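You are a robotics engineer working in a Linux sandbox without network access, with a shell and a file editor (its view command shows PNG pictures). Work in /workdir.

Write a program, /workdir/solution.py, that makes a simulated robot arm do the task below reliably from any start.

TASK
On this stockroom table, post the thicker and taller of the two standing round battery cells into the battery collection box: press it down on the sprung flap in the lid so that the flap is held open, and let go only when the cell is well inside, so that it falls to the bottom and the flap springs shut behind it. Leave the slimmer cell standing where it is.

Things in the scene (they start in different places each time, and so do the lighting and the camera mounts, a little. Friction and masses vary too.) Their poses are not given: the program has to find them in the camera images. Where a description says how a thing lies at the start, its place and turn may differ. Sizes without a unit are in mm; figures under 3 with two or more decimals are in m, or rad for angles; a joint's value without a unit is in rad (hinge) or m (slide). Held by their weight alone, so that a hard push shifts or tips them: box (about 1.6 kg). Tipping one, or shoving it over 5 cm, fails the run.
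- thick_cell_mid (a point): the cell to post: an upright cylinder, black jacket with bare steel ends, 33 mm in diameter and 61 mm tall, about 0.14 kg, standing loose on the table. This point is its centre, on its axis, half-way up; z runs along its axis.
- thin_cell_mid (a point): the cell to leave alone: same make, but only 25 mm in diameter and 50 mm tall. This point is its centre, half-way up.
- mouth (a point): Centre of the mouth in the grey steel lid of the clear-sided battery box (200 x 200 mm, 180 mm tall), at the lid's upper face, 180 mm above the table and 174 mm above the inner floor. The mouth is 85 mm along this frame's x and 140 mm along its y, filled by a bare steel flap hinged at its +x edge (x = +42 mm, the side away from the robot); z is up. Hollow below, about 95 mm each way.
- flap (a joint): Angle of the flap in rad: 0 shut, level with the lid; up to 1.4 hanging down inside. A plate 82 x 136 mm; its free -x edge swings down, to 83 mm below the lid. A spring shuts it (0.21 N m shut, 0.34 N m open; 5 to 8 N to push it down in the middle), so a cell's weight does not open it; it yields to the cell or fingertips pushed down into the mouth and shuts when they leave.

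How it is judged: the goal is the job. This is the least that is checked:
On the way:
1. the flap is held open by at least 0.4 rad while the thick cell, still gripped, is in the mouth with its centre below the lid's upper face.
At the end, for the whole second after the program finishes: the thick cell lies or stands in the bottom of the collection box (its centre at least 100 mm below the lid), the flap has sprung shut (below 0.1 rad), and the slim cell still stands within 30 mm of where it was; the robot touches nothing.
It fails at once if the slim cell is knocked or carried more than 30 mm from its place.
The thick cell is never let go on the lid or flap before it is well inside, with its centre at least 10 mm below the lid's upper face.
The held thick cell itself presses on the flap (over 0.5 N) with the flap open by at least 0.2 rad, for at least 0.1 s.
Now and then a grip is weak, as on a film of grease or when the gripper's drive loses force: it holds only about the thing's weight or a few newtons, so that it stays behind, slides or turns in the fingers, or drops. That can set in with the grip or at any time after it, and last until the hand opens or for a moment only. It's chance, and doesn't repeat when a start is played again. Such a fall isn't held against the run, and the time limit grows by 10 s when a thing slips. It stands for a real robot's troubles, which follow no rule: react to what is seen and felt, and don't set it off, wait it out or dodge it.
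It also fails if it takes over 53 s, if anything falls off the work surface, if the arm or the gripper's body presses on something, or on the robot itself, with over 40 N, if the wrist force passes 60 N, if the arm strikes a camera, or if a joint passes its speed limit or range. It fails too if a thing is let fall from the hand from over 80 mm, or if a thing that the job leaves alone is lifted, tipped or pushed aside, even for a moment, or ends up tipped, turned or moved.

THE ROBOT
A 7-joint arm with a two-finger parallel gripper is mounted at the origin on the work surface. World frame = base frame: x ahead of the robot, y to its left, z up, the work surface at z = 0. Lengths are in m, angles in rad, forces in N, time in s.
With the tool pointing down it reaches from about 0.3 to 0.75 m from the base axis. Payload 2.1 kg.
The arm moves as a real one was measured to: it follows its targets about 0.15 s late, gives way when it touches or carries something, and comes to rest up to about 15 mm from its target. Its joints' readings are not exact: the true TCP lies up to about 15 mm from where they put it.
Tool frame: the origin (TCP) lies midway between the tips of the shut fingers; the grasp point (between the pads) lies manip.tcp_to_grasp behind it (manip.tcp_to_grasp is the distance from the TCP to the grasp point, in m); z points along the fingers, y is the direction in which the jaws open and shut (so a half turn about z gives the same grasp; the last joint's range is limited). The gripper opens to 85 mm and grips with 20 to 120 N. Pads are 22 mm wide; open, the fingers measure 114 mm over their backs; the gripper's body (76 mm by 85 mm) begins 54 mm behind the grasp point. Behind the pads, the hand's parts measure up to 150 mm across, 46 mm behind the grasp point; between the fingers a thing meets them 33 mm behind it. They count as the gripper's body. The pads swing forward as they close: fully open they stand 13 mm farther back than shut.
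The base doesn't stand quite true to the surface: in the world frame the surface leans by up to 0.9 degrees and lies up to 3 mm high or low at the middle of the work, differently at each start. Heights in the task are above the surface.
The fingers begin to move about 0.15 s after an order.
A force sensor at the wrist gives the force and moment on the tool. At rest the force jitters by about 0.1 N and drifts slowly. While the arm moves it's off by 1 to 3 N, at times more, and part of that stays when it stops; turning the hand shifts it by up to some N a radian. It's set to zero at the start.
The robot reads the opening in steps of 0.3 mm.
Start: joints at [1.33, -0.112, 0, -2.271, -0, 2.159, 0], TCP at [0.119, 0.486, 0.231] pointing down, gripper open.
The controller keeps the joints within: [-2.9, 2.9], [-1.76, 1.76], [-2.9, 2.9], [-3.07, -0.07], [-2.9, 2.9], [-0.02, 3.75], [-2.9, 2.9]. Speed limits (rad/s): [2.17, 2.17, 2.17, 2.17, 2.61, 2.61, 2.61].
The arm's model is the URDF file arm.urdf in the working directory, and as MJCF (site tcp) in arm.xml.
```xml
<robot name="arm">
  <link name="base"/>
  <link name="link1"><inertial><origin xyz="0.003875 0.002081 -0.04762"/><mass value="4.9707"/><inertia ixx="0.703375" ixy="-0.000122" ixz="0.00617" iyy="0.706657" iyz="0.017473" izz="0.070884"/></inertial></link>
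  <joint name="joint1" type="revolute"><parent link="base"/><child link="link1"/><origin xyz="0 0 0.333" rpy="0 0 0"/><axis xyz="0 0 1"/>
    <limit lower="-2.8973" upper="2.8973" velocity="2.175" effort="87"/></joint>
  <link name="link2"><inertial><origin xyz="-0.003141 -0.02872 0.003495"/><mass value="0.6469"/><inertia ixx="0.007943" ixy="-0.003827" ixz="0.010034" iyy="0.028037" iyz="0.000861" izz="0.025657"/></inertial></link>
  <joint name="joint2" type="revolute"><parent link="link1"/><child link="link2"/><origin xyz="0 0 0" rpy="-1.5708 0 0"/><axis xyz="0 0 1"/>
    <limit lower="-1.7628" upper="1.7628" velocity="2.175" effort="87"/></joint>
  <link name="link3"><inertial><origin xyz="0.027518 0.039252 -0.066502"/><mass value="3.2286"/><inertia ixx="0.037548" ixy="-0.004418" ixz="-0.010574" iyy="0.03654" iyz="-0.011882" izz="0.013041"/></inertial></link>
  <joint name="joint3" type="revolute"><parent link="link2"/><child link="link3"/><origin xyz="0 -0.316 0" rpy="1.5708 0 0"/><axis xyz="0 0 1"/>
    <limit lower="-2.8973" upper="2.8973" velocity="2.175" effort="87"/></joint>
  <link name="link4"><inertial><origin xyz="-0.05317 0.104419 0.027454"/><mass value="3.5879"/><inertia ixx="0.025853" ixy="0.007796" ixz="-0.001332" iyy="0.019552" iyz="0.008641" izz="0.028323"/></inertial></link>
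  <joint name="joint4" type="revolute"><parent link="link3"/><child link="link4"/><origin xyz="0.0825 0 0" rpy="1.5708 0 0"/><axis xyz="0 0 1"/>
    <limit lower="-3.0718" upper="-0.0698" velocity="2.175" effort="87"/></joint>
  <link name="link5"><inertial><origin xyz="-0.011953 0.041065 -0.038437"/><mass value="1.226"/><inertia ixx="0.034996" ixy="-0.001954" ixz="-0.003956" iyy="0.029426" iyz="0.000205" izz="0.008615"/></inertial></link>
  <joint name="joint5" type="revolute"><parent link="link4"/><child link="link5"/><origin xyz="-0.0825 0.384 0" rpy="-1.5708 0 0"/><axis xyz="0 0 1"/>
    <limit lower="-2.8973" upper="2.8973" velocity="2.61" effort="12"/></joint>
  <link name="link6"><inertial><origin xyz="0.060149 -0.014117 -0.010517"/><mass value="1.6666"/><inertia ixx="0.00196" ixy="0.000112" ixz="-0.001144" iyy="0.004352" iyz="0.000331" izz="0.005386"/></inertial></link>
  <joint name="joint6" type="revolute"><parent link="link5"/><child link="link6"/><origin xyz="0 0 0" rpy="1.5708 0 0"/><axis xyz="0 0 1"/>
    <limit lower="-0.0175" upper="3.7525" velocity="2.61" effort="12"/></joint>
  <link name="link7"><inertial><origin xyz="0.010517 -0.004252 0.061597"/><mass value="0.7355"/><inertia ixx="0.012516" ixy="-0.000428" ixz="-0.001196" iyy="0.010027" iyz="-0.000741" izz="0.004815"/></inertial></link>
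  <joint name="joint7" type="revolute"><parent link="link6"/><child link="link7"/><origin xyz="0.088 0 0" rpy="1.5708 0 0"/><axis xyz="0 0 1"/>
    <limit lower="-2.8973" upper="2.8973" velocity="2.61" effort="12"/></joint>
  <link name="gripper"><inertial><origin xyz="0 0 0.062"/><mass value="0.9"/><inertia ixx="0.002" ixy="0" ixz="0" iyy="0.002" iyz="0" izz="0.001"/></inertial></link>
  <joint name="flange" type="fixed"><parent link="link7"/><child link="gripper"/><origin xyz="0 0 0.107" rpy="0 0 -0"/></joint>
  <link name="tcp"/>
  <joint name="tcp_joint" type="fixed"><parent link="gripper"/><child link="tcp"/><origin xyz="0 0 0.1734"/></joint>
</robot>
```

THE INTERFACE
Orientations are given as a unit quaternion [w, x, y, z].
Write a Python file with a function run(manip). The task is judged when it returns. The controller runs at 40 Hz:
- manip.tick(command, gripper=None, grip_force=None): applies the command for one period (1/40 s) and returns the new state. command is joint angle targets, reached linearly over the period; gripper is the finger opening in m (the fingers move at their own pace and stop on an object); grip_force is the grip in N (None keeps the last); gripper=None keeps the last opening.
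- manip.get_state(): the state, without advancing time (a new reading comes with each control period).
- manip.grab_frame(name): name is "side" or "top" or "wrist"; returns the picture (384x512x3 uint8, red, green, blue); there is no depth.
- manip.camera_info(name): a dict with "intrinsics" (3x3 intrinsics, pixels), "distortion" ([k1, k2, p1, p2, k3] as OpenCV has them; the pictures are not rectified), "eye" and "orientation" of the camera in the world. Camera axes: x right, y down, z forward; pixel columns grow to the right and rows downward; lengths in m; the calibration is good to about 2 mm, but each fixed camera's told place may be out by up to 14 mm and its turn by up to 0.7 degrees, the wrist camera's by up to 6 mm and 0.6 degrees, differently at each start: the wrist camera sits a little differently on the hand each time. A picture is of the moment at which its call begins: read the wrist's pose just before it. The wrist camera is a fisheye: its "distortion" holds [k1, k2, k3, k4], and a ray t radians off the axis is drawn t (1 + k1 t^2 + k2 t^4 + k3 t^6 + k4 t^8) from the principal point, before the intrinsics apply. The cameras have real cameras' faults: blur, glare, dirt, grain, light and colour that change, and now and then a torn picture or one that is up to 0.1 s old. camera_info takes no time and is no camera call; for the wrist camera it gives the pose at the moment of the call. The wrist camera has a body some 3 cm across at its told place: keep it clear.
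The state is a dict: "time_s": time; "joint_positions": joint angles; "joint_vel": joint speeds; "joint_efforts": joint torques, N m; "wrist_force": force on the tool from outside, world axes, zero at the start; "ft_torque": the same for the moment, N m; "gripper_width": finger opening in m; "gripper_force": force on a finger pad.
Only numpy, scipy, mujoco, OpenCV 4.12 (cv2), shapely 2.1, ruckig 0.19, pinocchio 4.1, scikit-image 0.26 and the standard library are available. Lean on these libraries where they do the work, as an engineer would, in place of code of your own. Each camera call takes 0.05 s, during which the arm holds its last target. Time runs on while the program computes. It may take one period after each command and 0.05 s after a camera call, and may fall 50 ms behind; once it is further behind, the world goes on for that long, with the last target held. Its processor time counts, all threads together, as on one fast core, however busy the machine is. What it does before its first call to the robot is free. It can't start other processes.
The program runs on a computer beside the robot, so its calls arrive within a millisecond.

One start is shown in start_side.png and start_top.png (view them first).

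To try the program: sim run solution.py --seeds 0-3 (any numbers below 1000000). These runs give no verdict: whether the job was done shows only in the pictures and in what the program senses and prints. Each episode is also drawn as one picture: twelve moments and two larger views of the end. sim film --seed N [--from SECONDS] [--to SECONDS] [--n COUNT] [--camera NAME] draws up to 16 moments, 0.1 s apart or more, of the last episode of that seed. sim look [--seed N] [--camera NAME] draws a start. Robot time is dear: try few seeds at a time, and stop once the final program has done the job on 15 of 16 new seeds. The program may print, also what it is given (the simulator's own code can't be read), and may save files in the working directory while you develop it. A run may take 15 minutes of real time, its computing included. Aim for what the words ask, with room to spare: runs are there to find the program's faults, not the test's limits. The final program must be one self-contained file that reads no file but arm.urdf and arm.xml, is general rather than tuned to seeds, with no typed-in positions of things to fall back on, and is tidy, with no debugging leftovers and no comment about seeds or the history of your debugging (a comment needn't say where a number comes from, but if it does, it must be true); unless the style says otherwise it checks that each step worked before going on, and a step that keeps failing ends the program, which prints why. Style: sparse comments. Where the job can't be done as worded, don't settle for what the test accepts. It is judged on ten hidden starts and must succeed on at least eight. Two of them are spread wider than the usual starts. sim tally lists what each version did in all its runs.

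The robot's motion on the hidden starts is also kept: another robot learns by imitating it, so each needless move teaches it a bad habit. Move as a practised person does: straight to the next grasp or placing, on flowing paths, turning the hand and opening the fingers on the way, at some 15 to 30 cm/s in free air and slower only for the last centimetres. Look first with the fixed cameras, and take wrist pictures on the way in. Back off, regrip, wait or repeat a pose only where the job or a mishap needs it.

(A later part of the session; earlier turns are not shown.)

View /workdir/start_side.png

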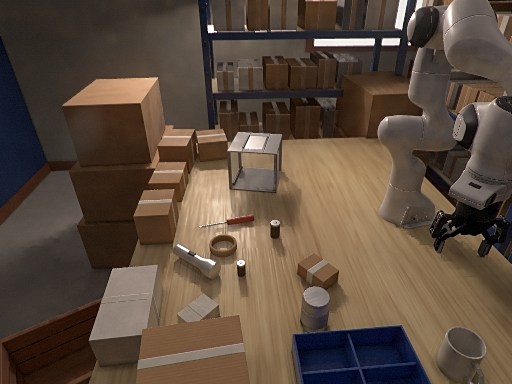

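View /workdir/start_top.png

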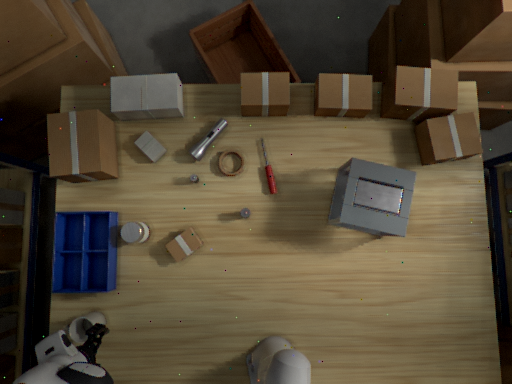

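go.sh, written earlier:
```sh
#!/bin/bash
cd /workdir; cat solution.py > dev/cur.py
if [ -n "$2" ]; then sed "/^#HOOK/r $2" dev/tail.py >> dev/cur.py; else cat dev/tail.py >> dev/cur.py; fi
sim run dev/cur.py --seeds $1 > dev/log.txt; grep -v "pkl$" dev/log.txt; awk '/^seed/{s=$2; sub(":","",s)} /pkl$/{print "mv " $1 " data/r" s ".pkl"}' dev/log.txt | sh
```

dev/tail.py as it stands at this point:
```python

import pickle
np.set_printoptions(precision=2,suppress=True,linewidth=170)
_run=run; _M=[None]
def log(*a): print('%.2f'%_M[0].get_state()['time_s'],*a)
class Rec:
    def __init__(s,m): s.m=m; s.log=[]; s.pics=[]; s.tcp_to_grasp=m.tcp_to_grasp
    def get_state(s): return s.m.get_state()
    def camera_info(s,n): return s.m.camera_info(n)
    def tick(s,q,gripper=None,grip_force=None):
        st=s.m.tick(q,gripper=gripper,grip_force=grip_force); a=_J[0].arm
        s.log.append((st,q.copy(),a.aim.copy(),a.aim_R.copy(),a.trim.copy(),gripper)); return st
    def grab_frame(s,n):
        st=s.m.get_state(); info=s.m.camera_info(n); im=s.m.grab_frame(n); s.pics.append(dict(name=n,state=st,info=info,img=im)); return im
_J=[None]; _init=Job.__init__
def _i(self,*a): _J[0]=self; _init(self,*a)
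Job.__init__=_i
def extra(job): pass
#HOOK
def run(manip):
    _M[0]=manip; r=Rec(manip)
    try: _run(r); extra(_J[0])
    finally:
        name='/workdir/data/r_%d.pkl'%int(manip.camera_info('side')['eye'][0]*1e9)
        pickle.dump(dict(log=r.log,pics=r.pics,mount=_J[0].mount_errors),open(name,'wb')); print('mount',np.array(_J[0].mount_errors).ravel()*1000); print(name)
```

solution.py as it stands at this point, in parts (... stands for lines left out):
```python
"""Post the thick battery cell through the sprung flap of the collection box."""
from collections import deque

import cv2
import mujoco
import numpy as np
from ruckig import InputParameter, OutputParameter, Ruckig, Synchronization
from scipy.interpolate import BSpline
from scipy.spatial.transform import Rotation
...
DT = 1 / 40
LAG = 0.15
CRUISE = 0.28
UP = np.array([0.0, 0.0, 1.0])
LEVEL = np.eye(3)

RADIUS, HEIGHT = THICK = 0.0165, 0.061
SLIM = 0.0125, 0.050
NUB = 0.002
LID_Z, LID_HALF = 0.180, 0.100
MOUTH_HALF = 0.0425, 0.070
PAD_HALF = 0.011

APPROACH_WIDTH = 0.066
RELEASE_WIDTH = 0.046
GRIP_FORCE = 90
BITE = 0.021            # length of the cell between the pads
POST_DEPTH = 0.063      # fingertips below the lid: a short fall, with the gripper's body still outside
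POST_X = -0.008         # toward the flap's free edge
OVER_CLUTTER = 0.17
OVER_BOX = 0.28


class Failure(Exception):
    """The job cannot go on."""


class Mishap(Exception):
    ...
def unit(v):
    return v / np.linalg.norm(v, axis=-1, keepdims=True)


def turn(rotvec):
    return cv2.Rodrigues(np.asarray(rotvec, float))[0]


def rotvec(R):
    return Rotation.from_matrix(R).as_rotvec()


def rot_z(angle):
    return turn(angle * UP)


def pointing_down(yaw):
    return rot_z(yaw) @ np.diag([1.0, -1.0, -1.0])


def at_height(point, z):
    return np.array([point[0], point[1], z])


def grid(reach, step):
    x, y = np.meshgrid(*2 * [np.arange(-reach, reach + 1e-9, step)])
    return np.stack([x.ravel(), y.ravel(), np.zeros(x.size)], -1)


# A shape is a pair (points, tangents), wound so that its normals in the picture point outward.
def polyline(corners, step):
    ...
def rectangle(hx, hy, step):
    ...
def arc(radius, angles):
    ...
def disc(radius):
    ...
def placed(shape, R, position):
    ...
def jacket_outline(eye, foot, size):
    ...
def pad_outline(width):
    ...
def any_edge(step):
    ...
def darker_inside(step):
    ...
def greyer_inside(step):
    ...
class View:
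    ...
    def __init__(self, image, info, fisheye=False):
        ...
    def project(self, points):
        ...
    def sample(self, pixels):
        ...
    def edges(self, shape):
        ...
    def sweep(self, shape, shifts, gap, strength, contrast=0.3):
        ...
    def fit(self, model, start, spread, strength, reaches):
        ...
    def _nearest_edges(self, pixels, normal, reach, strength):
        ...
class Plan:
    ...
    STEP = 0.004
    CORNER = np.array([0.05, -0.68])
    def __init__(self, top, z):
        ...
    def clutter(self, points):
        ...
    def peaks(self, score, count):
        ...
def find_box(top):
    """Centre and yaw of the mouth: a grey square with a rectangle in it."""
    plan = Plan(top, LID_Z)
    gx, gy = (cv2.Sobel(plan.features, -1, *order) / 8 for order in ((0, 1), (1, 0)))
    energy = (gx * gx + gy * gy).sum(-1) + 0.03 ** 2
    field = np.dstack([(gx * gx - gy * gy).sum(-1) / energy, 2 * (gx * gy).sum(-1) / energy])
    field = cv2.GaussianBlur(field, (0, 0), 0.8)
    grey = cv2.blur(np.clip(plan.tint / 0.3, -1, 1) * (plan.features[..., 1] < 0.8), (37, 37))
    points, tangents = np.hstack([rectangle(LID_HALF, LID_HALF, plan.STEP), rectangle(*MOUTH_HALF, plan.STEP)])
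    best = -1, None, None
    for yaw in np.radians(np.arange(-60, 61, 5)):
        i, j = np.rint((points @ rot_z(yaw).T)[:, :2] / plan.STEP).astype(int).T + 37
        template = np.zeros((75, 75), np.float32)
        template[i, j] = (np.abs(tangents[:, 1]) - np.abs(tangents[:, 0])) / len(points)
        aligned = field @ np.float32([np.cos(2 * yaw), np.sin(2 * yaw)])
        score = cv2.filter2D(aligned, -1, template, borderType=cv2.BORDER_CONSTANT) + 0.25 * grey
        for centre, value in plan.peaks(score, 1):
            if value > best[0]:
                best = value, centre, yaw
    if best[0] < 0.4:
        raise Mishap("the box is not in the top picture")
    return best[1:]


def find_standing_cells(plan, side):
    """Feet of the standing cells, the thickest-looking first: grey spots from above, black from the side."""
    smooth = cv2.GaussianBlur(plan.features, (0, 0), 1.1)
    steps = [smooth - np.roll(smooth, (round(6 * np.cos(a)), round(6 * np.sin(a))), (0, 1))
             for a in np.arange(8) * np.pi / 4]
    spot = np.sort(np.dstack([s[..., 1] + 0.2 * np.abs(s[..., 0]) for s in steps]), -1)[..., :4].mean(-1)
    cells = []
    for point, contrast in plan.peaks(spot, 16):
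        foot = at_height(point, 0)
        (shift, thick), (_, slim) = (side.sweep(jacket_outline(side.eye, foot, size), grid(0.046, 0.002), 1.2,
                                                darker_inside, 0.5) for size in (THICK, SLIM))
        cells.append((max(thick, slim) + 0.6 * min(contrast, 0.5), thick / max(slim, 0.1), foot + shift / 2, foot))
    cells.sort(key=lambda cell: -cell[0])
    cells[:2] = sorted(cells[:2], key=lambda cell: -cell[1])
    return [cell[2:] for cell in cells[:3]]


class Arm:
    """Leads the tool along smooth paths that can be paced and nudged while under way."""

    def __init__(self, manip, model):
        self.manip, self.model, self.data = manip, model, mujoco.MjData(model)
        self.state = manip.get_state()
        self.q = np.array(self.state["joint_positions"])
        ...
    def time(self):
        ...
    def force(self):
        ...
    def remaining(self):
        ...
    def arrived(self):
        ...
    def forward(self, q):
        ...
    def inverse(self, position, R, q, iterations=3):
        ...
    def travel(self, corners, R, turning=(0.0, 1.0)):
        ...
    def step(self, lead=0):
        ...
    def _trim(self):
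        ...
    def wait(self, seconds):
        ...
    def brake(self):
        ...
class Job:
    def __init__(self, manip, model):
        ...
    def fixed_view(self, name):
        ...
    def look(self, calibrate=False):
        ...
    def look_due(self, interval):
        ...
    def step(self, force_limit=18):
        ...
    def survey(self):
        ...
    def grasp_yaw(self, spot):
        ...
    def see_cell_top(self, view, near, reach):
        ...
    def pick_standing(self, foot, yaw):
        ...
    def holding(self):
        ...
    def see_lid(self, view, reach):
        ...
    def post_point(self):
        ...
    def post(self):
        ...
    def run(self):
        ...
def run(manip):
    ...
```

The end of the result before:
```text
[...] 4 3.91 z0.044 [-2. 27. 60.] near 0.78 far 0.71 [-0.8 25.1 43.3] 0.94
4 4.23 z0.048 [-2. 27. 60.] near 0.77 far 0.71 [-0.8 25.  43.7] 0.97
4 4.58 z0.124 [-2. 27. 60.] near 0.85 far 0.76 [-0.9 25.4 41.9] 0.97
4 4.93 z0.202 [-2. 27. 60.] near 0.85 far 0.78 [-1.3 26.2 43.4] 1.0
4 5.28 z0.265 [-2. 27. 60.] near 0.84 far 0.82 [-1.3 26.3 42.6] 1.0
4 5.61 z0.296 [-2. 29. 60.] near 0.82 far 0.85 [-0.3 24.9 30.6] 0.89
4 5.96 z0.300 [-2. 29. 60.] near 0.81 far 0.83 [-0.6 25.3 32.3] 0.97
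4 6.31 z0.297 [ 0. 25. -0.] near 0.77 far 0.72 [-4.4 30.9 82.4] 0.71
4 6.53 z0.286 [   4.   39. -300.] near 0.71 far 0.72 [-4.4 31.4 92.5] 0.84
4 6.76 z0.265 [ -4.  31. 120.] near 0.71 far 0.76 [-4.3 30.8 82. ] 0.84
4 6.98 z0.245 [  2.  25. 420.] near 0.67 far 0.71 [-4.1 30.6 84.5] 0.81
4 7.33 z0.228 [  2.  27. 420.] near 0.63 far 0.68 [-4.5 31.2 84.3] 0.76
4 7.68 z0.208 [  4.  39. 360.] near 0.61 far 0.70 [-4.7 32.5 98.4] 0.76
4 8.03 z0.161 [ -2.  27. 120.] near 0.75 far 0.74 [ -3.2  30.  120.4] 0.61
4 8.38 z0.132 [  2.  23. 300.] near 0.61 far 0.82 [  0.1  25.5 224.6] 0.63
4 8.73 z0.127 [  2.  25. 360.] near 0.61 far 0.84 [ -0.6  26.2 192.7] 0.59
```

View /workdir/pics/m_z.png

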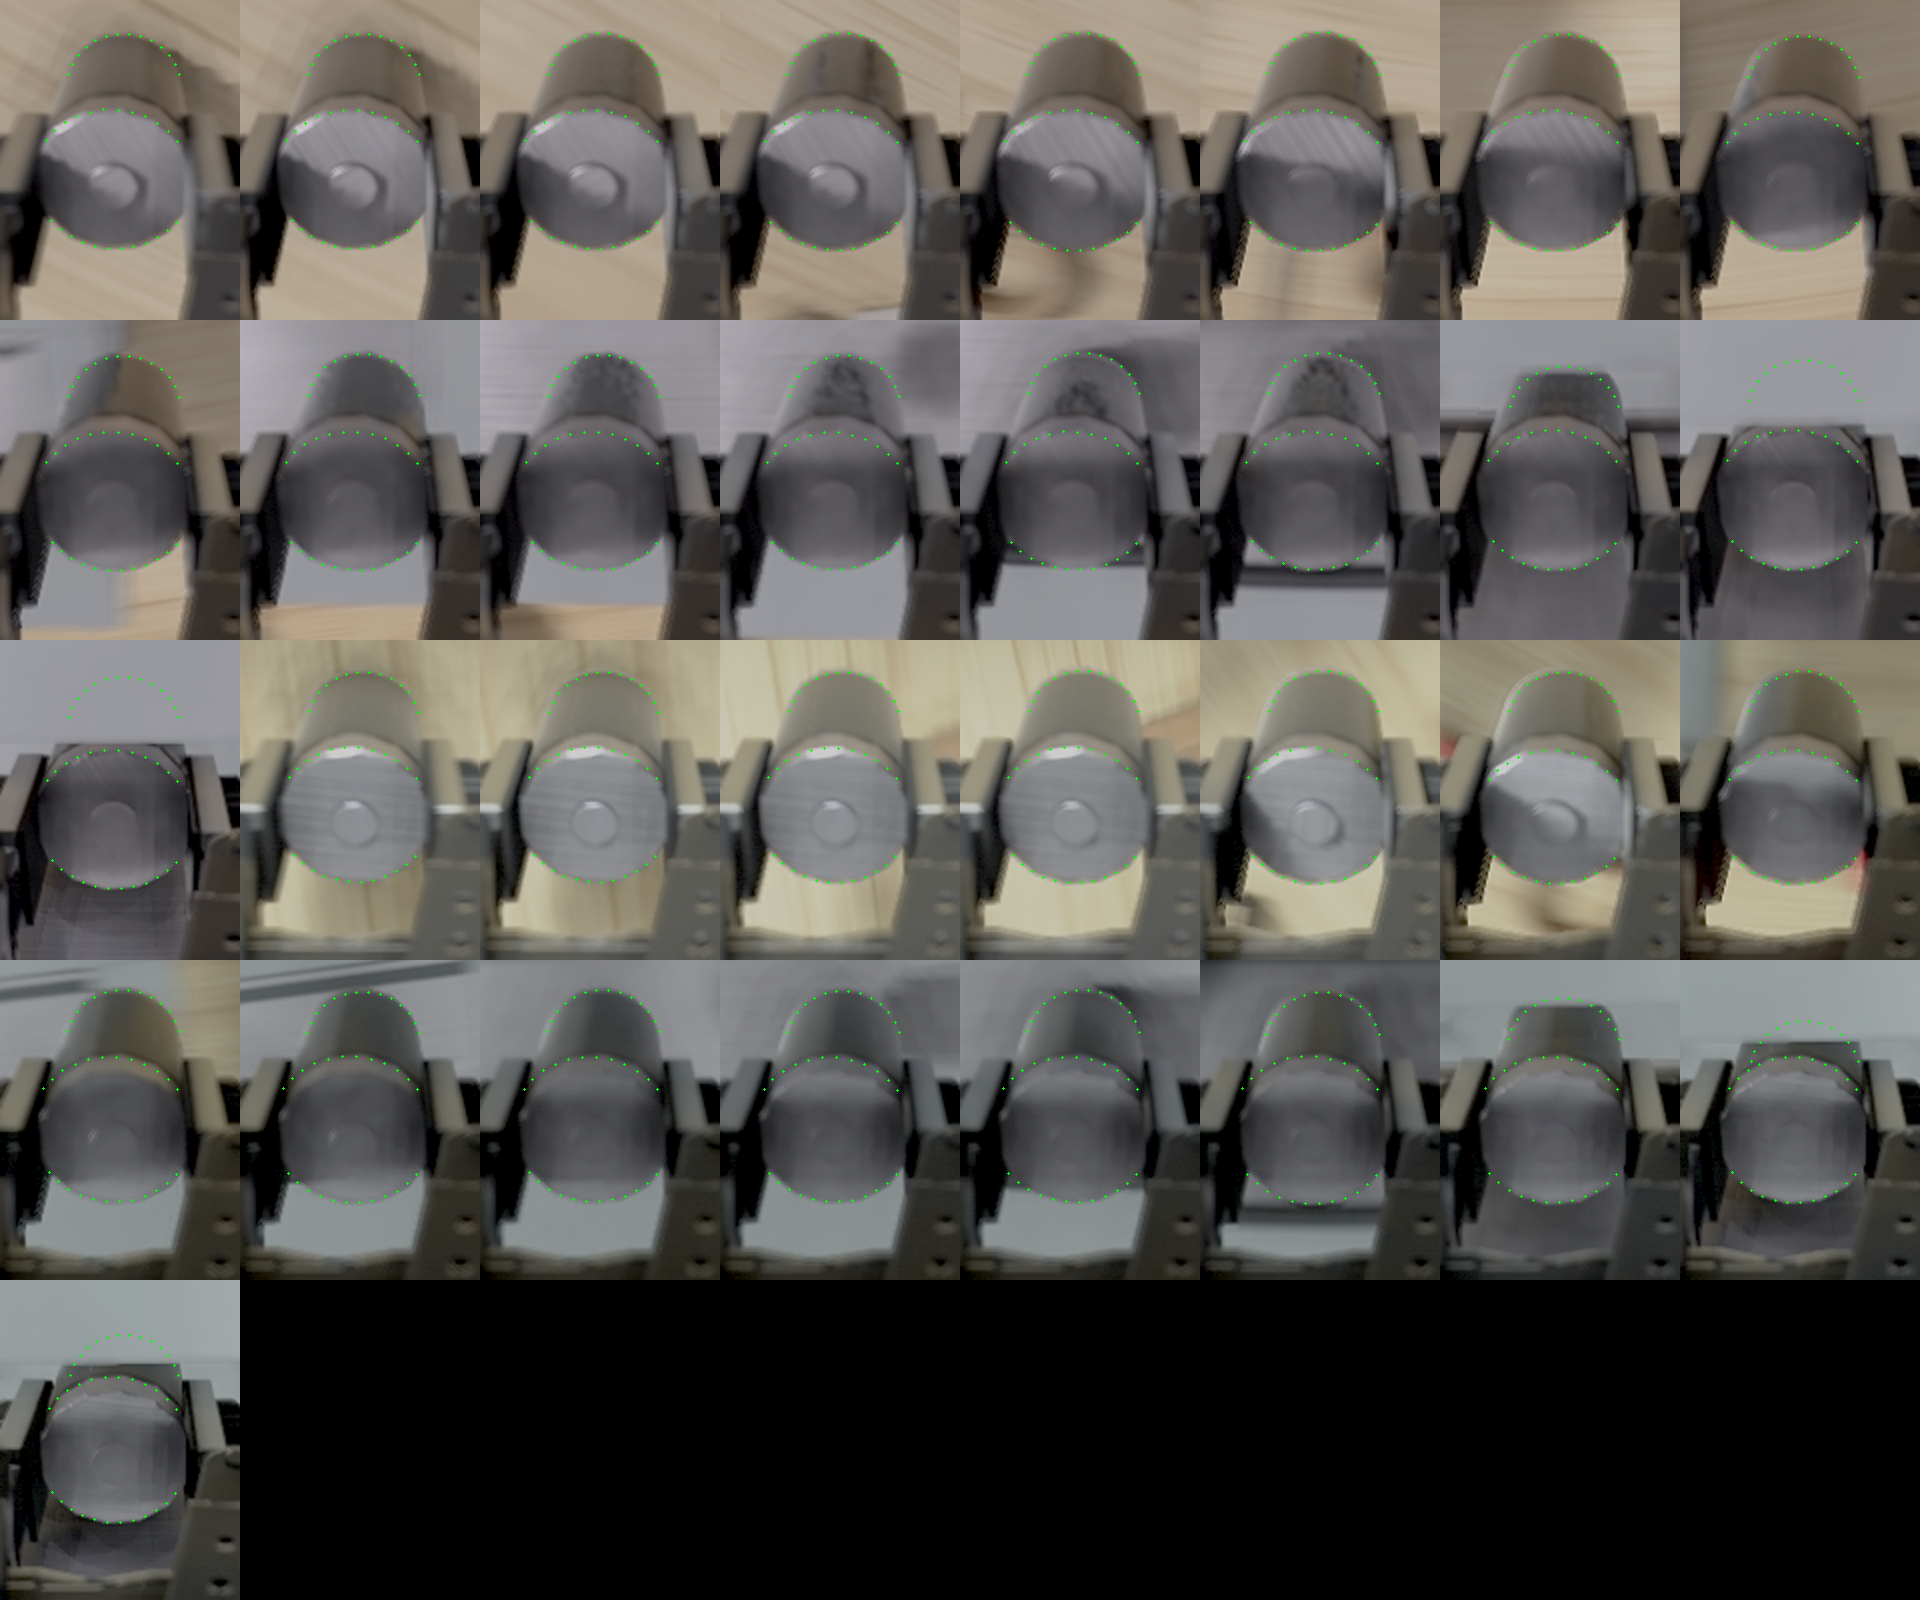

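```bash
cd /workdir; python3 - <<'E'
s=open('solution.py').read()
head=s[:s.index('class Arm:')]
head=head.replace('from collections import deque','from collections import deque, namedtuple')
head=head.replace('''PAD_HALF = 0.011
''','''HINGE_X, FLAP_LENGTH, FLAP_HALF = 0.042, 0.082, 0.068
PAD_HALF = 0.011
''')
head=head.replace('''OVER_CLUTTER = 0.17
OVER_BOX = 0.28
''','''TILT = np.pi / 4        # a lying cell is gripped at -TILT and stood up at +TILT
OVER_CLUTTER = 0.22
OVER_BOX = 0.31
ATTEMPTS = 5

# Where the cell may be: its foot, its place in the top picture's plan, and its heading if it lies.
Lead = namedtuple("Lead", "foot spot heading", defaults=[None])
''')
head=head.replace('''def rotvec(R):
    return Rotation.from_matrix(R).as_rotvec()
''','''def rotvec(R):
    return Rotation.from_matrix(R).as_rotvec()
''')
head=head.replace('''def pointing_down(yaw):
    return rot_z(yaw) @ np.diag([1.0, -1.0, -1.0])
''','''def hand(yaw, pitch=0.0):
    """The tool pointing down, with its x axis at yaw, then pitched about the line of the jaws."""
    return rot_z(yaw) @ np.diag([1.0, -1.0, -1.0]) @ turn([0, pitch, 0])
''')
head=head.replace('''def grid(reach''','''def apart(a, b):
    return np.linalg.norm((a - b)[..., :2], axis=-1)


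def grid(reach''')
head=head.replace("return [cell[2:] for cell in cells[:3]]","return [Lead(*cell[2:]) for cell in cells[:3]]")
head=head.replace("raise Mishap(\"the box is not","raise Failure(\"the box is not")
body='''def find_fallen_cell(before, after, start):
    """The place in the plan where the cell has appeared, and its heading if it lies."""
    change = after.features - before.features
    for k in range(2):
        level = cv2.medianBlur(np.clip(64 * (change[..., k] + 2), 0, 255).astype(np.uint8), 41)
        change[..., k] -= level / 64 - 2
    x, y = np.mgrid[-12:13, -12:13] * after.STEP
    best = 0, None, None
    for heading in np.radians(np.arange(0, 180, 10)):
        along, across = x * np.cos(heading) + y * np.sin(heading), y * np.cos(heading) - x * np.sin(heading)
        bar = (np.abs(along) < 0.027) & (np.abs(across) < 0.013)
        halves = [cv2.filter2D(-change[..., 0], -1, half / half.sum()) for half in (bar & (along > 0), bar & (along < 0))]
        for spot, darkness in after.peaks(np.minimum(*halves), 1):
            if darkness > best[0]:
                best = darkness, spot, heading
    differs = cv2.GaussianBlur(np.abs(change[..., 1]) + 0.3 * np.abs(change[..., 0]), (0, 0), 2.5)
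    differs[apart(after.points, start) < 0.025] = 0
    spot, contrast = next(after.peaks(differs, 1))
    log('fallen',best,spot,contrast)
    if best[0] > 0.45:
        return best[1:]
    if contrast > 0.25:
        return spot, None


def see_standing_cell(view, near, reach):
    """Centre of the thick cell's top, if it is in view; its size tells it from the slim one."""
    face = disc(RADIUS)
    shift, score = view.sweep(placed(face, LEVEL, near), grid(reach, 0.002), 3, greyer_inside)
    top, agree = view.fit(lambda x: placed(face, LEVEL, x), near + shift, [0.01, 0.01, 0.1], greyer_inside, (5, 3, 2))
    log('cell',top*1000,round(score,2),round(agree,2))
    if score > 0.25 and agree > 0.65 and abs(top[2] - near[2]) < 0.028:
        return top + NUB * UP


def see_lying_cell(view, near, reach):
    """Centre and heading of a lying cell."""
    jacket = rectangle(HEIGHT / 2 - 0.003, RADIUS - 0.002, 0.004)
    tries = [view.sweep(placed(jacket, rot_z(heading), near[:3]), grid(reach, 0.0025), 7, darker_inside, 0.8) + (heading,)
             for heading in near[3] + np.radians(np.arange(-20, 21, 5))]
    shift, score, heading = max(tries, key=lambda entry: entry[1])
    log('lying',(near[:3]+shift)*1000,round(heading,2),round(score,2))
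    if score > 0.35:
        return np.r_[near[:3] + shift, heading]


def see_mouth(view, near, reach):
    """Centre and yaw of the mouth, from the part of the lid's rim that the hand does not hide."""
    rim = polyline(np.array([[0.2, 1, 0], [-1, 1, 0], [-1, -1, 0], [0.2, -1, 0]]) * LID_HALF, 0.006)
    tries = [view.sweep(placed(rim, rot_z(near[3] + a), near[:3]), grid(reach, 0.003), 6, greyer_inside) + (a,)
             for a in (-0.06, 0, 0.06)]
    shift, score, a = max(tries, key=lambda entry: entry[1])
    x, agree = view.fit(lambda x: placed(rim, turn([x[4], x[5], 0]) @ rot_z(x[3]), x[:3]),
                        np.r_[near + [*shift, a], 0, 0], [0.01, 0.01, 0.02, 0.1, 0.01, 0.01], any_edge, (14, 6, 3))
    log('lid',x*1000,round(score,2),round(agree,2))
    if agree > 0.6 and abs(x[2] - LID_Z) < 0.03:
        return x[:4]


def see_flap_angle(view, mouth):
    """The flap's angle, from its side edges against the table showing past them; 0 if none shows."""
    edge = np.array([[-FLAP_LENGTH + 0.008, FLAP_HALF, 0], [-0.055, FLAP_HALF, 0]])
    sides = np.hstack([polyline(edge[::-1], 0.002), polyline(edge * [1, -1, 1], 0.002)])
    angles = np.arange(0.2, 1.2, 0.025)
    scores = [view.sweep(placed(placed(sides, turn([0, -a, 0]), [HINGE_X, 0, 0]), rot_z(mouth[3]), mouth[:3]),
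                         grid(0.001, 0.001), 2.5, lambda step: -step[..., 1])[1] for a in angles]
    log('flap',round(angles[np.argmax(scores)],2),round(max(scores),2))
    return angles[np.argmax(scores)] if max(scores) > 0.3 else 0.0


class Track:
    """The running estimate of a pose from the last few wrist pictures."""

    def __init__(self, name, guess, finder):
        self.name, self.pose, self.finder = name, np.array(guess), finder
        self.seen, self.misses, self.sure = [], 0, False

    def update(self, view):
        found = self.finder(view, self.pose, 0.015 if self.sure else 0.045)
        if found is not None:
            self.sure |= any(apart(found, earlier) < 0.007 for earlier in self.seen[-2:])
            self.seen.append(found)
            self.pose = np.median(self.seen[-3:], 0) if len(self.seen) > 2 else found
        elif not self.sure:
            self.misses += 1
            if self.misses > 6:
                raise Mishap(f"{self.name} is not where it was expected")


class Arm:
    """Leads the tool along smooth paths that can be paced and nudged while under way."""
    FRICTION = np.array([0.006, 0.010, 0.006, 0.005, 0.012, 0.019, 0.020])
    JOINT_SPEED = np.array([1.5, 1.5, 1.5, 1.5, 1.8, 1.8, 1.8])

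    def __init__(self, manip, model):
        self.manip, self.model, self.data = manip, model, mujoco.MjData(model)
        self.state = manip.get_state()
        self.q = np.array(self.state["joint_positions"])
        self.q_rate = np.zeros(7)
        self.tcp, self.R = self.forward(self.q)
        self.aim, self.angles = self.tcp, np.array([np.arctan2(self.R[1, 0], self.R[0, 0]), 0.0])
        self.clock = self.time
        self.aims = deque([(self.clock, self.aim, self.R)], maxlen=12)
        self.forces = deque([np.zeros(3)], maxlen=4)
        self.trim = np.zeros(6)
        self.width = self.grip = None
        # Axes: distance along the path, then the nudge in x, y, z and yaw.
        self.otg, self.now, self.next = Ruckig(5, DT), InputParameter(5), OutputParameter(5)
        self.now.synchronization = Synchronization.No
        self.now.max_acceleration = [0.9, 0.6, 0.6, 0.6, 4.0]
        self.now.max_jerk = [7.0, 7.0, 7.0, 7.0, 40.0]
        self.travel([self.aim])

    @property
    def time(self):
        return self.state["time_s"]

    @property
    def force(self):
        return np.mean(self.forces, 0)

    @property
    def opening(self):
        return self.state["gripper_width"]

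    @property
    def remaining(self):
        return self.distance[-1] - self.now.current_position[0]

    @property
    def arrived(self):
        return self.remaining < 3e-4 and np.abs(self.nudge - self.now.current_position[1:]).max() < 1e-3

    def forward(self, q):
        self.data.qpos[:] = q
        mujoco.mj_kinematics(self.model, self.data)
        return self.data.site_xpos[0].copy(), self.data.site_xmat[0].reshape(3, 3).copy()

    def inverse(self, position, R, q, iterations=3):
        """Joint angles for a pose, near q and with the elbow kept up."""
        J = np.zeros((7, 7))
        J[6, 2] = 0.1
        low, high = self.model.jnt_range.T
        for _ in range(iterations):
            p, now = self.forward(q)
            mujoco.mj_comPos(self.model, self.data)
            mujoco.mj_jacSite(self.model, self.data, J[:3], J[3:6], 0)
            error = np.r_[position - p, rotvec(R @ now.T), -0.1 * q[2]]
            q = np.clip(q + np.linalg.solve(J.T @ J + 2e-4 * np.eye(7), J.T @ error), low + 0.08, high - 0.08)
        return q

    def reaches(self, position, yaw, pitch):
        """Whether the arm gets to a pose from above, with its joints well inside their ranges."""
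        start, q = np.r_[at_height(self.aim, OVER_CLUTTER), self.angles], self.q
        above = np.r_[position + OVER_CLUTTER * UP, yaw, pitch]
        for pose in np.vstack([np.linspace(start, above, 12), np.linspace(above, np.r_[position, yaw, pitch], 4)]):
            q = self.inverse(pose[:3], hand(*pose[3:]), q)
            if np.linalg.norm(self.forward(q)[0] - pose[:3]) > 0.004 or q[3] > -0.8:
                return False
        return np.abs(self.model.jnt_range - q[:, None]).min() > 0.15

    def travel(self, corners, angles=None, turning=(0.0, 1.0)):
        """Set out along a rounded polyline, turning the hand to (yaw, pitch) over the given part of it."""
        points = np.array([self.aim, *corners])
        degree = min(2, len(points) - 1)
        knots = np.r_[[0] * degree, np.linspace(0, 1, len(points) - degree + 1), [1] * degree]
        self.path = BSpline(knots, points, degree)(np.linspace(0, 1, 400))
        self.distance = np.r_[0, np.cumsum(np.linalg.norm(np.diff(self.path, axis=0), axis=1) + 1e-9)]
        self.start_angles, self.turning = self.angles, turning
        self.swing = np.zeros(2) if angles is None else angles - self.angles
        span = self.distance[-1] * (turning[1] - turning[0])
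        self.turning_speed = np.clip(span / (np.linalg.norm(self.swing * [1, 2]) + 1e-6), 0.01, CRUISE)
        self.deadline = self.clock + 5 + self.distance[-1] / 0.1 + span / self.turning_speed
        self.now.current_position = self.now.current_velocity = self.now.current_acceleration = [0.0] * 5
        self.nudge = np.zeros(4)
        self.speed, self.hold_back = CRUISE, 0.0

    def hold_short(self, distance):
        """Stop this far from the path's end, or as soon as can be if that is too late."""
        speed = self.now.current_velocity[0]
        if self.hold_back == 0:
            self.hold_back = max(min(distance, self.remaining - speed * (0.6 * speed + 0.08)), 0)

    def step(self, lead=0):
        time = self.manip.get_state()["time_s"]
        self.clock = max(self.clock, time - 2 * DT)
        periods = max(round((time - self.clock) / DT) + 1 + lead, 1)
        length = self.distance[-1]
        turning = self.now.current_position[0] < self.turning[1] * length
        self.now.max_velocity = [min(self.speed, self.turning_speed if turning else CRUISE), 0.1, 0.1, 0.1, 0.5]
        self.now.target_position = [length - self.hold_back, *self.nudge]
        for _ in range(periods):
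            self.otg.update(self.now, self.next)
            self.next.pass_to_input(self.now)
        self.clock += periods * DT
        s, *shift, yaw = self.now.current_position
        u = np.interp(s / length, self.turning, (0, 1))
        self.aim = np.array([np.interp(s, self.distance, axis) for axis in self.path.T]) + shift
        self.angles = self.start_angles + u * u * (3 - 2 * u) * self.swing + [yaw, 0]
        self.aims.append((self.clock, self.aim, hand(*self.angles)))
        self._command(periods * DT)
        self._trim()

    def _command(self, elapsed):
        R = hand(*self.angles)
        rate = (self.inverse(self.aim, R, self.q) - self.q) / elapsed
        rate /= max(np.abs(rate / self.JOINT_SPEED).max(), 1)
        self.q = self.q + rate * elapsed
        self.q_rate += 0.5 * (rate - self.q_rate)
        position, R = self.forward(self.q)
        target = self.inverse(position + self.trim[:3], turn(self.trim[3:]) @ R, self.q, 2)
        self.state = self.manip.tick(target + self.FRICTION * np.tanh(self.q_rate / 0.04),
                                     gripper=self.width, grip_force=self.grip)
        self.tcp, self.R = self.forward(self.state["joint_positions"])
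        self.forces.append(self.state["wrist_force"])

    def _trim(self):
        """Work off the offset that friction and load leave between the arm and its delayed aim."""
        _, aim, R = min(self.aims, key=lambda entry: abs(entry[0] - self.time + LAG))
        error = np.r_[aim - self.tcp, rotvec(R @ self.R.T)]
        motion = (self.aim - aim) / LAG
        error[:3] -= motion * (motion @ error[:3]) / (motion @ motion + 0.1 ** 2)
        limit = np.repeat([0.018, 0.045], 3)
        self.trim = np.clip(self.trim + 3.0 * DT * error, -limit, limit)

    def wait(self, seconds):
        end = self.time + seconds
        while self.time < end:
            self.step()

    def brake(self):
        self.hold_back = 0
        self.hold_short(np.inf)
        self.wait(1.2 * abs(self.now.current_velocity[0]) + 0.1)

    def ease_off(self):
        """Stop pushing: aim a little above where the tool is."""
        self.travel([self.tcp + 0.002 * UP])
        self.wait(0.35)


class Job:
    def __init__(self, manip, model):
        self.manip, self.arm = manip, Arm(manip, model)
        self.lookout = self.arm.aim, self.arm.angles
        self.mount_errors = []
        self.last_look = self.last_firm = 0.0
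        self.home = self.held_pitch = None

    # Sensing

    def fixed_view(self, name):
        a, b, c = (self.manip.grab_frame(name) for _ in range(3))
        median = np.maximum(np.minimum(a, b), np.minimum(np.maximum(a, b), c))
        return View(median, self.manip.camera_info(name))

    def look(self):
        """A wrist picture, with the camera placed on the hand by where it sees the open pads."""
        arm = self.arm
        arm.step(lead=1)
        self.last_look = arm.time
        info = self.manip.camera_info("wrist")
        view = View(self.manip.grab_frame("wrist"), info, fisheye=True)
        if len(self.mount_errors) < 3 and arm.opening > APPROACH_WIDTH - 0.002:
            pads = pad_outline(arm.opening)
            tries = [view.sweep(placed(pads, arm.R, arm.tcp + z * arm.R[:, 2]), grid(0.009, 0.0015) @ arm.R.T, 2.5,
                                darker_inside, 0.5) + (z,) for z in (-0.005, 0, 0.005)]
            shift, _, z = max(tries, key=lambda entry: entry[1])
            error, agree = view.fit(lambda x: placed(pads, arm.R, arm.tcp + arm.R @ x), arm.R.T @ shift + z * UP,
                                    [0.01] * 3, darker_inside, (5, 2))
            if agree > 0.65 and np.abs(error).max() < 0.011:
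                self.mount_errors.append(error)
        if self.mount_errors:
            view.eye -= arm.R @ np.median(self.mount_errors, 0)
        return view

    def look_due(self, interval=0.2):
        return self.arm.time - self.last_look > interval

    def holding(self):
        return self.arm.width == 0 and abs(self.arm.opening - 2 * RADIUS) < 0.006

    def check_grip(self):
        if self.arm.state["gripper_force"] > 0.3 * GRIP_FORCE:
            self.last_firm = self.arm.time
        if not self.holding():
            raise Mishap("the cell slipped out of the fingers")
        if self.arm.time - self.last_firm > 0.2:
            raise Mishap("the grip went slack")

    def survey(self):
        top, side = self.fixed_view("top"), self.fixed_view("side")
        self.look()
        self.top_eye, self.plan = top.eye, Plan(top, 0.055)
        self.box_spot, yaw = find_box(top)
        self.mouth = np.r_[self.box_spot, yaw]
        self.leads = find_standing_cells(self.plan, side)

    def box_gap(self, points):
        """Horizontal distance from the box's outline, negative inside it."""
        local = (points - self.mouth[:3]) @ rot_z(self.mouth[3])
        return np.abs(local[..., :2]).max(-1) - LID_HALF

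    # Moving

    def step(self, force_limit=18):
        arm = self.arm
        arm.step()
        if np.linalg.norm(arm.force) > force_limit:
            arm.ease_off()
            raise Mishap("the hand met something")
        if arm.time > arm.deadline:
            raise Mishap("the arm did not get into place")

    def move(self, corners, angles=None, speed=CRUISE):
        self.arm.travel(corners, angles)
        self.arm.speed = speed
        while not self.arm.arrived:
            self.step(25)

    def set_out(self, goal, angles, upright):
        """Start over the clutter or the box toward goal, the last stretch of length upright going straight down."""
        arm = self.arm
        distance = apart(arm.aim, goal)
        over_box = self.box_gap(np.linspace(arm.aim, goal, 20)).min() < 0.1 and distance > 0.05
        z = max(OVER_BOX if over_box else OVER_CLUTTER, goal[2] + upright + 0.02)
        corners = [at_height(goal, z), at_height(goal, max(2 * (goal[2] + upright) - z, goal[2] + 0.01)), goal]
        if distance < 0.03 and np.abs(angles - arm.angles).max() < 0.2:
            arm.travel([at_height(goal, max(arm.aim[2], goal[2] + 0.02)), goal], angles, (0, 0.6))
        elif arm.aim[2] < z - 0.02:
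            arm.travel([at_height(arm.aim, z), *corners], angles, (0.15, 0.68))
        else:
            arm.travel(corners, angles, (0, 0.68))

    def lower_until_contact(self, carrying):
        """Finish the path, slowly at the end, stopping if the hand or the cell meets the surface."""
        arm, rest = self.arm, self.arm.force
        while not arm.arrived:
            arm.speed = 0.04 + 2 * max(arm.remaining - 0.05, 0)
            if arm.remaining > 0.06:
                rest = arm.force
            elif arm.force[2] - rest[2] > 5:
                return arm.ease_off()
            self.step()
            if carrying and not self.holding():
                raise Mishap("the cell slipped out of the fingers")

    def close(self):
        arm = self.arm
        arm.width, arm.grip = 0.0, GRIP_FORCE
        end = arm.time + 1.0
        while arm.state["gripper_force"] < 0.5 * GRIP_FORCE and arm.time < end:
            self.step(30)
        self.last_firm = arm.time
        log('grasp', arm.tcp*1000, arm.opening, arm.state['gripper_force'])
        if arm.time >= end or not self.holding():
            self.open(APPROACH_WIDTH)
            raise Mishap("the fingers did not get a firm hold")

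    def open(self, width):
        arm = self.arm
        arm.width, end = width, arm.time + 1.2
        while arm.opening < width - 0.002:
            arm.step()
            if arm.time > end:
                raise Failure("the fingers do not open")

    # Choosing how to come at things

    def crowding(self, spot, yaw, pitch):
        """How much stands where the hand would be at this spot, 0 to 1."""
        area = grid(0.2, 0.008)
        back = -np.sign(pitch) * area[:, 0]
        weight = np.exp(-(area[:, 1] / 0.06) ** 2) * ((np.abs(area[:, 0]) < 0.028) | (back > 0))
        weight *= np.linalg.norm(area, axis=1) > 0.036
        points = spot + area[weight > 0.05] @ rot_z(yaw).T
        return np.average(self.plan.clutter(points), weights=weight[weight > 0.05])

    def clears_box(self, foot, yaw, pitch):
        """Whether the wrist and its camera stay off the box."""
        parts = foot + np.array([[-0.08, 0, -0.14], [0, 0, -0.2], [0, 0, -0.35]]) @ hand(yaw, pitch).T
        return foot[2] > LID_Z / 2 or (self.box_gap(parts[parts[:, 2] < 0.3]) > (0.1 if pitch else 0.04)).all()

    def grasp_yaw(self, lead):
        """The turn that keeps the fingers off the neighbours and is least out of the way."""
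        now, later = self.arm.angles[0], self.mouth[3]
        return min(later + np.radians(np.arange(-60, 111, 10)), key=lambda yaw:
                   self.crowding(lead.spot, yaw, 0) + (not self.clears_box(lead.foot, yaw, 0))
                   + 0.02 * (abs(yaw - now) + abs(yaw - later)) + 0.005 * abs(2 * yaw - now - later))

    def first_reachable(self, options, pitch):
        for _, foot, yaw in sorted(options, key=lambda option: option[0]):
            if self.clears_box(foot, yaw, pitch) and self.arm.reaches(foot + 0.015 * UP, yaw, pitch):
                return foot, yaw
        raise Failure("there is no way for the hand to get there")

    def free_place(self, pitch):
        """A bare piece of table to stand the cell on, and the hand's yaw there."""
        arm = self.arm
        if not pitch and apart(arm.aim, self.home) < 0.15 and self.home[2] < LID_Z / 2:
            return self.home, arm.angles[0]
        feet = self.plan.points[::10, ::10].reshape(-1, 3) * [1, 1, 0] + self.table_z * UP
        feet = feet[(np.abs(apart(feet, 0) - 0.48) < 0.13) & (feet[:, 0] > 0.25) & (self.box_gap(feet) > 0.12)]
        costs = self.plan.clutter(feet[:, None] + grid(0.064, 0.008)).mean(1) + 0.05 * apart(feet, arm.aim)
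        options = []
        for k in np.argsort(costs)[:15]:
            bearing = np.arctan2(feet[k, 1], feet[k, 0])
            for yaw in bearing + np.radians([-110, -80, -50, 50, 80, 110]) if pitch else [self.mouth[3]]:
                cost = costs[k] + self.crowding(feet[k], yaw, pitch) + 0.01 * abs(yaw - arm.angles[0])
                options.append((cost, feet[k], yaw))
        return self.first_reachable(options, pitch)

    # The steps of the job

    def pick_standing(self, lead):
        arm = self.arm
        track = Track("the thick cell", lead.foot + HEIGHT * UP, see_standing_cell)
        start = track.pose
        self.set_out(start - BITE * UP, np.array([self.grasp_yaw(lead), 0]), 0.11)
        arm.width = APPROACH_WIDTH
        while not (arm.arrived and track.sure):
            arm.speed = 0.04 + 1.6 * arm.remaining
            if track.sure and apart(arm.tcp, track.pose) < 0.008 and arm.opening > APPROACH_WIDTH - 0.004:
                arm.hold_back = 0
            elif arm.remaining > BITE or not track.sure:
                arm.hold_short(BITE + (0.01 if track.sure else 0.025))
            if arm.remaining < 0.14 and (arm.remaining > 0.008 or not track.sure) and self.look_due():
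                track.update(self.look())
                arm.nudge[:3] = track.pose - start
            self.step()
        foot = track.pose - HEIGHT * UP
        if self.home is None:
            self.offset, self.table_z = at_height(foot - lead.spot, 0), foot[2]
            self.mouth[:3] += foot - at_height(lead.spot, 0)
            self.first_spot = lead.spot
        self.home, self.leads = foot, [lead._replace(foot=foot)]
        log('top',track.pose*1000)
        self.close()
        self.held_pitch = 0.0

    def pick_lying(self, lead):
        arm = self.arm
        bearing = np.arctan2(lead.foot[1], lead.foot[0])
        yaws = [yaw for yaw in lead.heading + np.pi * np.arange(-2, 3) if abs(yaw - bearing) < 2.6]
        _, yaw = self.first_reachable([(self.crowding(lead.spot, yaw, -TILT), lead.foot, yaw) for yaw in yaws], -TILT)
        track = Track("the fallen cell", np.r_[lead.foot + RADIUS * UP, yaw], see_lying_cell)
        start = track.pose
        self.set_out(start[:3] + 0.009 * hand(yaw, -TILT)[:, 2], np.array([yaw, -TILT]), 0.1)
        arm.width = APPROACH_WIDTH
        arm.hold_short(0.05)
        while not (track.sure and arm.remaining < 0.06 and apart(arm.tcp, track.pose) < 0.012):
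            arm.speed = 0.04 + 1.6 * arm.remaining
            if arm.remaining < 0.1 and self.look_due():
                track.update(self.look())
                arm.nudge = track.pose - start
            self.step()
        arm.hold_back = 0
        self.lower_until_contact(carrying=False)
        self.close()
        self.held_pitch = TILT

    def set_down(self):
        """Stand the held cell on the table and back away from it."""
        arm, pitch = self.arm, self.held_pitch
        foot, yaw = self.free_place(pitch)
        tool = hand(yaw, pitch)[:, 2]
        goal = foot + 0.015 * UP + 0.009 * at_height(tool, 0) if pitch else foot + 0.008 * UP
        self.leads = []
        self.set_out(goal, np.array([yaw, pitch]), 0.09)
        self.lower_until_contact(carrying=True)
        self.open(APPROACH_WIDTH)
        self.move([arm.aim - 0.05 * tool, arm.aim - 0.05 * tool + 0.04 * UP], speed=0.2)
        self.leads = [Lead(foot, foot - self.offset)]

    def search(self):
        """Get the arm out of the top camera's view and find where the cell went."""
        arm = self.arm
        arm.width = APPROACH_WIDTH
        goal, angles = self.lookout
        z = OVER_BOX if self.box_gap(np.linspace(arm.aim, goal, 20)).min() < 0.1 else goal[2]
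        self.move([at_height(arm.aim, z), at_height((arm.aim + goal) / 2, z), goal], angles)
        last = None
        for _ in range(8):
            arm.wait(0.3)
            found = find_fallen_cell(self.plan, Plan(self.fixed_view("top"), 0.055), self.first_spot)
            if found and last and apart(found[0], last[0]) < 0.006:
                break
            last = found
        else:
            raise Failure("the cell is out of sight or out of reach, or does not come to rest")
        spot, heading = found
        rise, ray = HEIGHT if heading is None else RADIUS, spot - self.top_eye
        on_lid, on_table = (self.top_eye + ray * (z + rise - self.top_eye[2]) / ray[2] for z in (LID_Z, 0))
        if self.box_gap(on_lid + self.mouth[:3] - self.box_spot) < 0:
            foot = at_height(on_lid + self.mouth[:3] - self.box_spot, self.mouth[2])
        else:
            foot = at_height(on_table + self.offset, self.table_z)
            if self.box_gap(foot) < 0:
                raise Failure("the cell fell into the box before it was posted")
        self.leads = [Lead(foot, spot, heading)]

    def post(self, carrying=True):
        """Press the flap open with the cell, go deep, let go and withdraw."""
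        arm = self.arm
        track = Track("the box", self.mouth, see_mouth)

        def release_pose():
            return np.r_[track.pose[:3] + rot_z(track.pose[3]) @ [POST_X, 0, -POST_DEPTH], track.pose[3]]

        start, touch = release_pose(), POST_DEPTH + HEIGHT - BITE
        self.set_out(start[:3], np.array([start[3], 0]), touch + 0.04)
        doubts = 0
        while not arm.arrived:
            above = arm.remaining - touch
            depth = self.mouth[2] + HEIGHT - BITE - arm.tcp[2] if above < 0 else 0
            arm.speed = min(np.interp(above, [-0.05, -0.025, 0, 0.125], [0.11, 0.06, 0.055, CRUISE]),
                            0.035 + 2.5 * arm.remaining)
            if track.sure and apart(arm.tcp, release_pose()) < 0.007:
                arm.hold_back = 0
            elif above > 0.005:
                arm.hold_short(touch + (0.008 if track.sure else 0.025))
            if above < 0.085 and depth < 0.004 and self.look_due():
                track.update(self.look())
                self.mouth, arm.nudge = track.pose, release_pose() - start
            elif carrying and 0.016 < depth < 0.05 and self.look_due(0.06 if doubts else 0.15):
                pressed = (HINGE_X - POST_X - RADIUS) * np.tan(see_flap_angle(self.look(), self.mouth))
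                log('pressed',round(pressed*1000),round(depth*1000))
                doubts = doubts + 1 if pressed < depth - 0.013 else 0
                if doubts > 1:
                    raise Mishap("the cell slid in the fingers instead of opening the flap")
            if carrying and depth < 0.04:
                self.check_grip()
                if arm.tcp[2] > self.home[2] + 0.12:
                    self.leads = []
            if arm.force[2] > 14 and depth > 0.08:
                arm.ease_off()
                break
            self.step(22)
        log('release', rot_z(self.mouth[3]).T@(arm.tcp-self.mouth[:3])*1000, arm.force)
        if arm.tcp[2] > self.mouth[2] - 0.035:
            raise Mishap("the hand did not get deep enough into the box")
        self.open(RELEASE_WIDTH)
        self.move([at_height(arm.aim, self.mouth[2] + 0.055)], speed=0.18)
        arm.wait(LAG)

    def flap_shut(self):
        return any(see_flap_angle(self.look(), self.mouth) == 0 for _ in range(2))

    def fetch(self):
        """Get the thick cell upright in the hand, whatever state the last attempt left it in."""
        if self.holding():
            self.set_down()
        if not self.leads:
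            if self.home is None:
                raise Failure("the thick cell was not found")
            self.search()
        if self.leads[0].heading is not None:
            self.pick_lying(self.leads.pop(0))
            self.set_down()
        self.pick_standing(self.leads.pop(0))

    def back_off(self):
        arm = self.arm
        arm.brake()
        over_box = self.box_gap(arm.aim) < 0.02
        clear = (self.mouth[2] if over_box else 0) + 0.075
        if arm.aim[2] < clear:
            self.move([at_height(arm.aim, clear)], speed=0.15)

    def run(self):
        self.survey()
        log(self.leads, self.mouth)
        for _ in range(ATTEMPTS):
            try:
                self.fetch()
                self.post()
                break
            except Mishap as mishap:
                print(f"Mishap: {mishap}")
                self.back_off()
        else:
            raise Failure(f"{ATTEMPTS} attempts failed")
        if not self.flap_shut():
            print("Mishap: the flap is still open, so it is pushed through once more")
            self.post(carrying=False)
            if not self.flap_shut():
                raise Failure("the flap does not shut")
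        print("The thick cell is in the box and the flap has shut.")


def run(manip):
    try:
        Job(manip, mujoco.MjModel.from_xml_path("arm.xml")).run()
    except (Failure, Mishap) as reason:
        print(f"Stopped: {reason}")
'''
open('solution.py','w').write(head+body)
t=open('dev/tail.py').read()
t=t.replace("a.aim_R.copy()","a.angles.copy()").replace("def extra(job): pass","def extra(job): job.manip.grab_frame('side')")
open('dev/tail.py','w').write(t)
E
cat > dev/h_touch.py <<'E'
def extra(job):
    a=job.arm; job.manip.grab_frame('side')
    tr=Track('b',job.mouth,see_mouth); tr.update(job.look()); m=tr.pose
    a.width=0.0; a.grip=20
    p=m[:3]+rot_z(m[3])@[-.07,0,0]
    job.move([p+.04*UP,p+.015*UP],speed=.15); a.wait(.3); f=a.force[2]
    a.travel([p-.012*UP]); a.speed=.012
    while not a.arrived and a.force[2]-f<4: a.step()
    log('TOUCH tcp-lid mm',(a.tcp[2]-m[2])*1000,a.force[2]-f); job.move([p+.02*UP])
E
dev/go.sh 5-7 dev/h_touch.py
```

```text
seed 5: stopped at 6.58 s: the program stopped with an error, or used up its computing time (6.58 s, 0.38 s of it while the program computed)
  peaks (forces smoothed over 0.04 s; joint_speed as a share of its limit): {'wrist_N': 6.07, 'joint_speed': 0.35}
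  printed:
    Traceback (most recent call last):
      File "/workdir/dev/cur.py", line 912, in run
        try: _run(r); extra(_J[0])
             ~~~~^^^
      File "/workdir/dev/cur.py", line 879, in run
        Job(manip, mujoco.MjModel.from_xml_path("arm.xml")).run()
        ~~~~~~~~~~~~~~~~~~~~~~~~~~~~~~~~~~~~~~~~~~~~~~~~~~~~~~~^^
      File "/workdir/dev/cur.py", line 862, in run
        self.post()
        ~~~~~~~~~^^
      File "/workdir/dev/cur.py", line 804, in post
        if track.sure and apart(arm.tcp, release_pose()) < 0.007:
                          ~~~~~^^^^^^^^^^^^^^^^^^^^^^^^^
      File "/workdir/dev/cur.py", line 76, in apart
        return np.linalg.norm((a - b)[..., :2], axis=-1)
                               ~~^~~
    ValueError: operands could not be broadcast together with shapes (3,) (4,) 
    0.76 [Lead(foot=array([0.42, 0.2 , 0.  ]), spot=array([0.42, 0.2 , 0.  ]), heading=None), Lead(foot=array([0.49, 0.33, 0.  ]), spot=array([0.49, 0.32, 0.  ]), heading=None), Lead(foot=array([0.36, 0.3 , 0.  ]), spot=array([0.35, 0.31, 0.  ]), heading=None)] [ 0.53 -0.11  0.18 -0.17]
    2.46 cell [428.19 204.49  71.03] 0.86 0.93
    2.71 cell [432.1  201.33  67.09] 0.93 0.98
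    2.96 cell [432.39 201.21  63.17] 0.94 1.0
    3.21 cell [432.73 201.55  61.45] 0.95 0.98
    3.46 cell [432.12 201.45  62.28] 0.94 0.98
    3.71 cell [431.73 201.89  62.98] 0.93 0.9
    3.86 top [432.12 201.55  64.28]
    4.26 grasp [433.04 201.99  43.29] 0.030987999999999998 65.74353218078613
    6.33 lid [ 544.65 -121.62  183.83 -202.54   -0.54   -3.17] 0.94 0.94
    6.56 lid [ 546.14 -123.92  185.53 -198.34   -1.72   -7.8 ] 0.97 1.0
    mount [-2.97 -3.85  1.88 -2.49 -3.78  2.06 -2.71 -3.78  1.42]
seed 6: stopped at 7.43 s: the program stopped with an error, or used up its computing time (7.43 s, 0.33 s of it while the program computed)
  peaks (forces smoothed over 0.04 s; joint_speed as a share of its limit): {'wrist_N': 5.4, 'joint_speed': 0.5}
  printed:
    Traceback (most recent call last):
      File "/workdir/dev/cur.py", line 912, in run
        try: _run(r); extra(_J[0])
             ~~~~^^^
      File "/workdir/dev/cur.py", line 879, in run
        Job(manip, mujoco.MjModel.from_xml_path("arm.xml")).run()
        ~~~~~~~~~~~~~~~~~~~~~~~~~~~~~~~~~~~~~~~~~~~~~~~~~~~~~~~^^
      File "/workdir/dev/cur.py", line 862, in run
        self.post()
        ~~~~~~~~~^^
      File "/workdir/dev/cur.py", line 804, in post
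        if track.sure and apart(arm.tcp, release_pose()) < 0.007:
                          ~~~~~^^^^^^^^^^^^^^^^^^^^^^^^^
      File "/workdir/dev/cur.py", line 76, in apart
        return np.linalg.norm((a - b)[..., :2], axis=-1)
                               ~~^~~
    ValueError: operands could not be broadcast together with shapes (3,) (4,) 
    0.71 [Lead(foot=array([0.6 , 0.11, 0.  ]), spot=array([0.6, 0.1, 0. ]), heading=None), Lead(foot=array([0.65, 0.39, 0.  ]), spot=array([0.65, 0.38, 0.  ]), heading=None), Lead(foot=array([0.35, 0.32, 0.  ]), spot=array([0.37, 0.3 , 0.  ]), heading=None)] [ 0.63 -0.16  0.18 -0.09]
    3.11 cell [620.23 100.75  68.77] 0.54 0.58
    3.33 cell [614.34 101.35  75.22] 0.81 0.82
    3.58 cell [614.71 105.3   65.61] 0.75 0.95
    3.83 cell [614.21 105.47  64.75] 0.9 1.0
    4.08 cell [614.32 105.18  65.06] 0.87 1.0
    4.31 cell [613.82 106.54  64.57] 0.87 0.93
    4.46 top [614.21 105.47  66.75]
    4.86 grasp [615.23 105.78  48.73] 0.030734 60.107799768447876
    7.18 lid [ 642.15 -165.12  189.3  -117.95    0.46    3.08] 0.95 0.98
    7.41 lid [ 641.43 -166.42  190.64 -121.36   -0.51   -1.91] 0.93 0.94
    mount [ 1.59 -4.2  -5.28  2.25 -4.29 -4.73  1.58 -4.1  -4.95]
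seed 7: stopped at 6.61 s: the program stopped with an error, or used up its computing time (6.61 s, 0.53 s of it while the program computed)
  peaks (forces smoothed over 0.04 s; joint_speed as a share of its limit): {'wrist_N': 5.48, 'joint_speed': 0.38}
  printed:
    Traceback (most recent call last):
      File "/workdir/dev/cur.py", line 912, in run
        try: _run(r); extra(_J[0])
             ~~~~^^^
      File "/workdir/dev/cur.py", line 879, in run
        Job(manip, mujoco.MjModel.from_xml_path("arm.xml")).run()
        ~~~~~~~~~~~~~~~~~~~~~~~~~~~~~~~~~~~~~~~~~~~~~~~~~~~~~~~^^
      File "/workdir/dev/cur.py", line 862, in run
        self.post()
        ~~~~~~~~~^^
      File "/workdir/dev/cur.py", line 804, in post
        if track.sure and apart(arm.tcp, release_pose()) < 0.007:
                          ~~~~~^^^^^^^^^^^^^^^^^^^^^^^^^
      File "/workdir/dev/cur.py", line 76, in apart
        return np.linalg.norm((a - b)[..., :2], axis=-1)
                               ~~^~~
    ValueError: operands could not be broadcast together with shapes (3,) (4,) 
    0.91 [Lead(foot=array([0.5 , 0.25, 0.  ]), spot=array([0.5 , 0.25, 0.  ]), heading=None), Lead(foot=array([0.46, 0.12, 0.  ]), spot=array([0.46, 0.11, 0.  ]), heading=None), Lead(foot=array([0.34, 0.31, 0.  ]), spot=array([0.34, 0.29, 0.  ]), heading=None)] [ 0.56 -0.1   0.18 -0.26]
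    2.76 cell [508.12 254.66  72.26] 0.81 0.94
    2.98 cell [511.87 251.79  67.78] 0.91 1.0
    3.21 cell [509.99 252.29  70.63] 0.92 1.0
    3.46 cell [510.59 251.97  67.54] 0.89 1.0
    3.71 cell [510.94 252.19  65.79] 0.93 0.98
    3.86 top [510.59 252.19  69.54]
    4.26 grasp [511.73 252.8   49.05] 0.030987999999999998 61.76868796348572
    6.36 lid [ 572.78  -95.18  185.5  -244.55   -0.63   -2.55] 0.86 0.9
    6.58 lid [ 572.82  -99.44  186.87 -245.45   -1.34   -5.89] 0.95 0.99
    mount [ 1.62 -0.69 -1.98  1.83 -0.69 -2.26  1.69 -0.7  -2.34]
seed 5 drawn, picture: /workdir/pics/film_29_5.png
seed 6 drawn, picture: /workdir/pics/film_29_6.png
seed 7 drawn, picture: /workdir/pics/film_29_7.png
3 run
```

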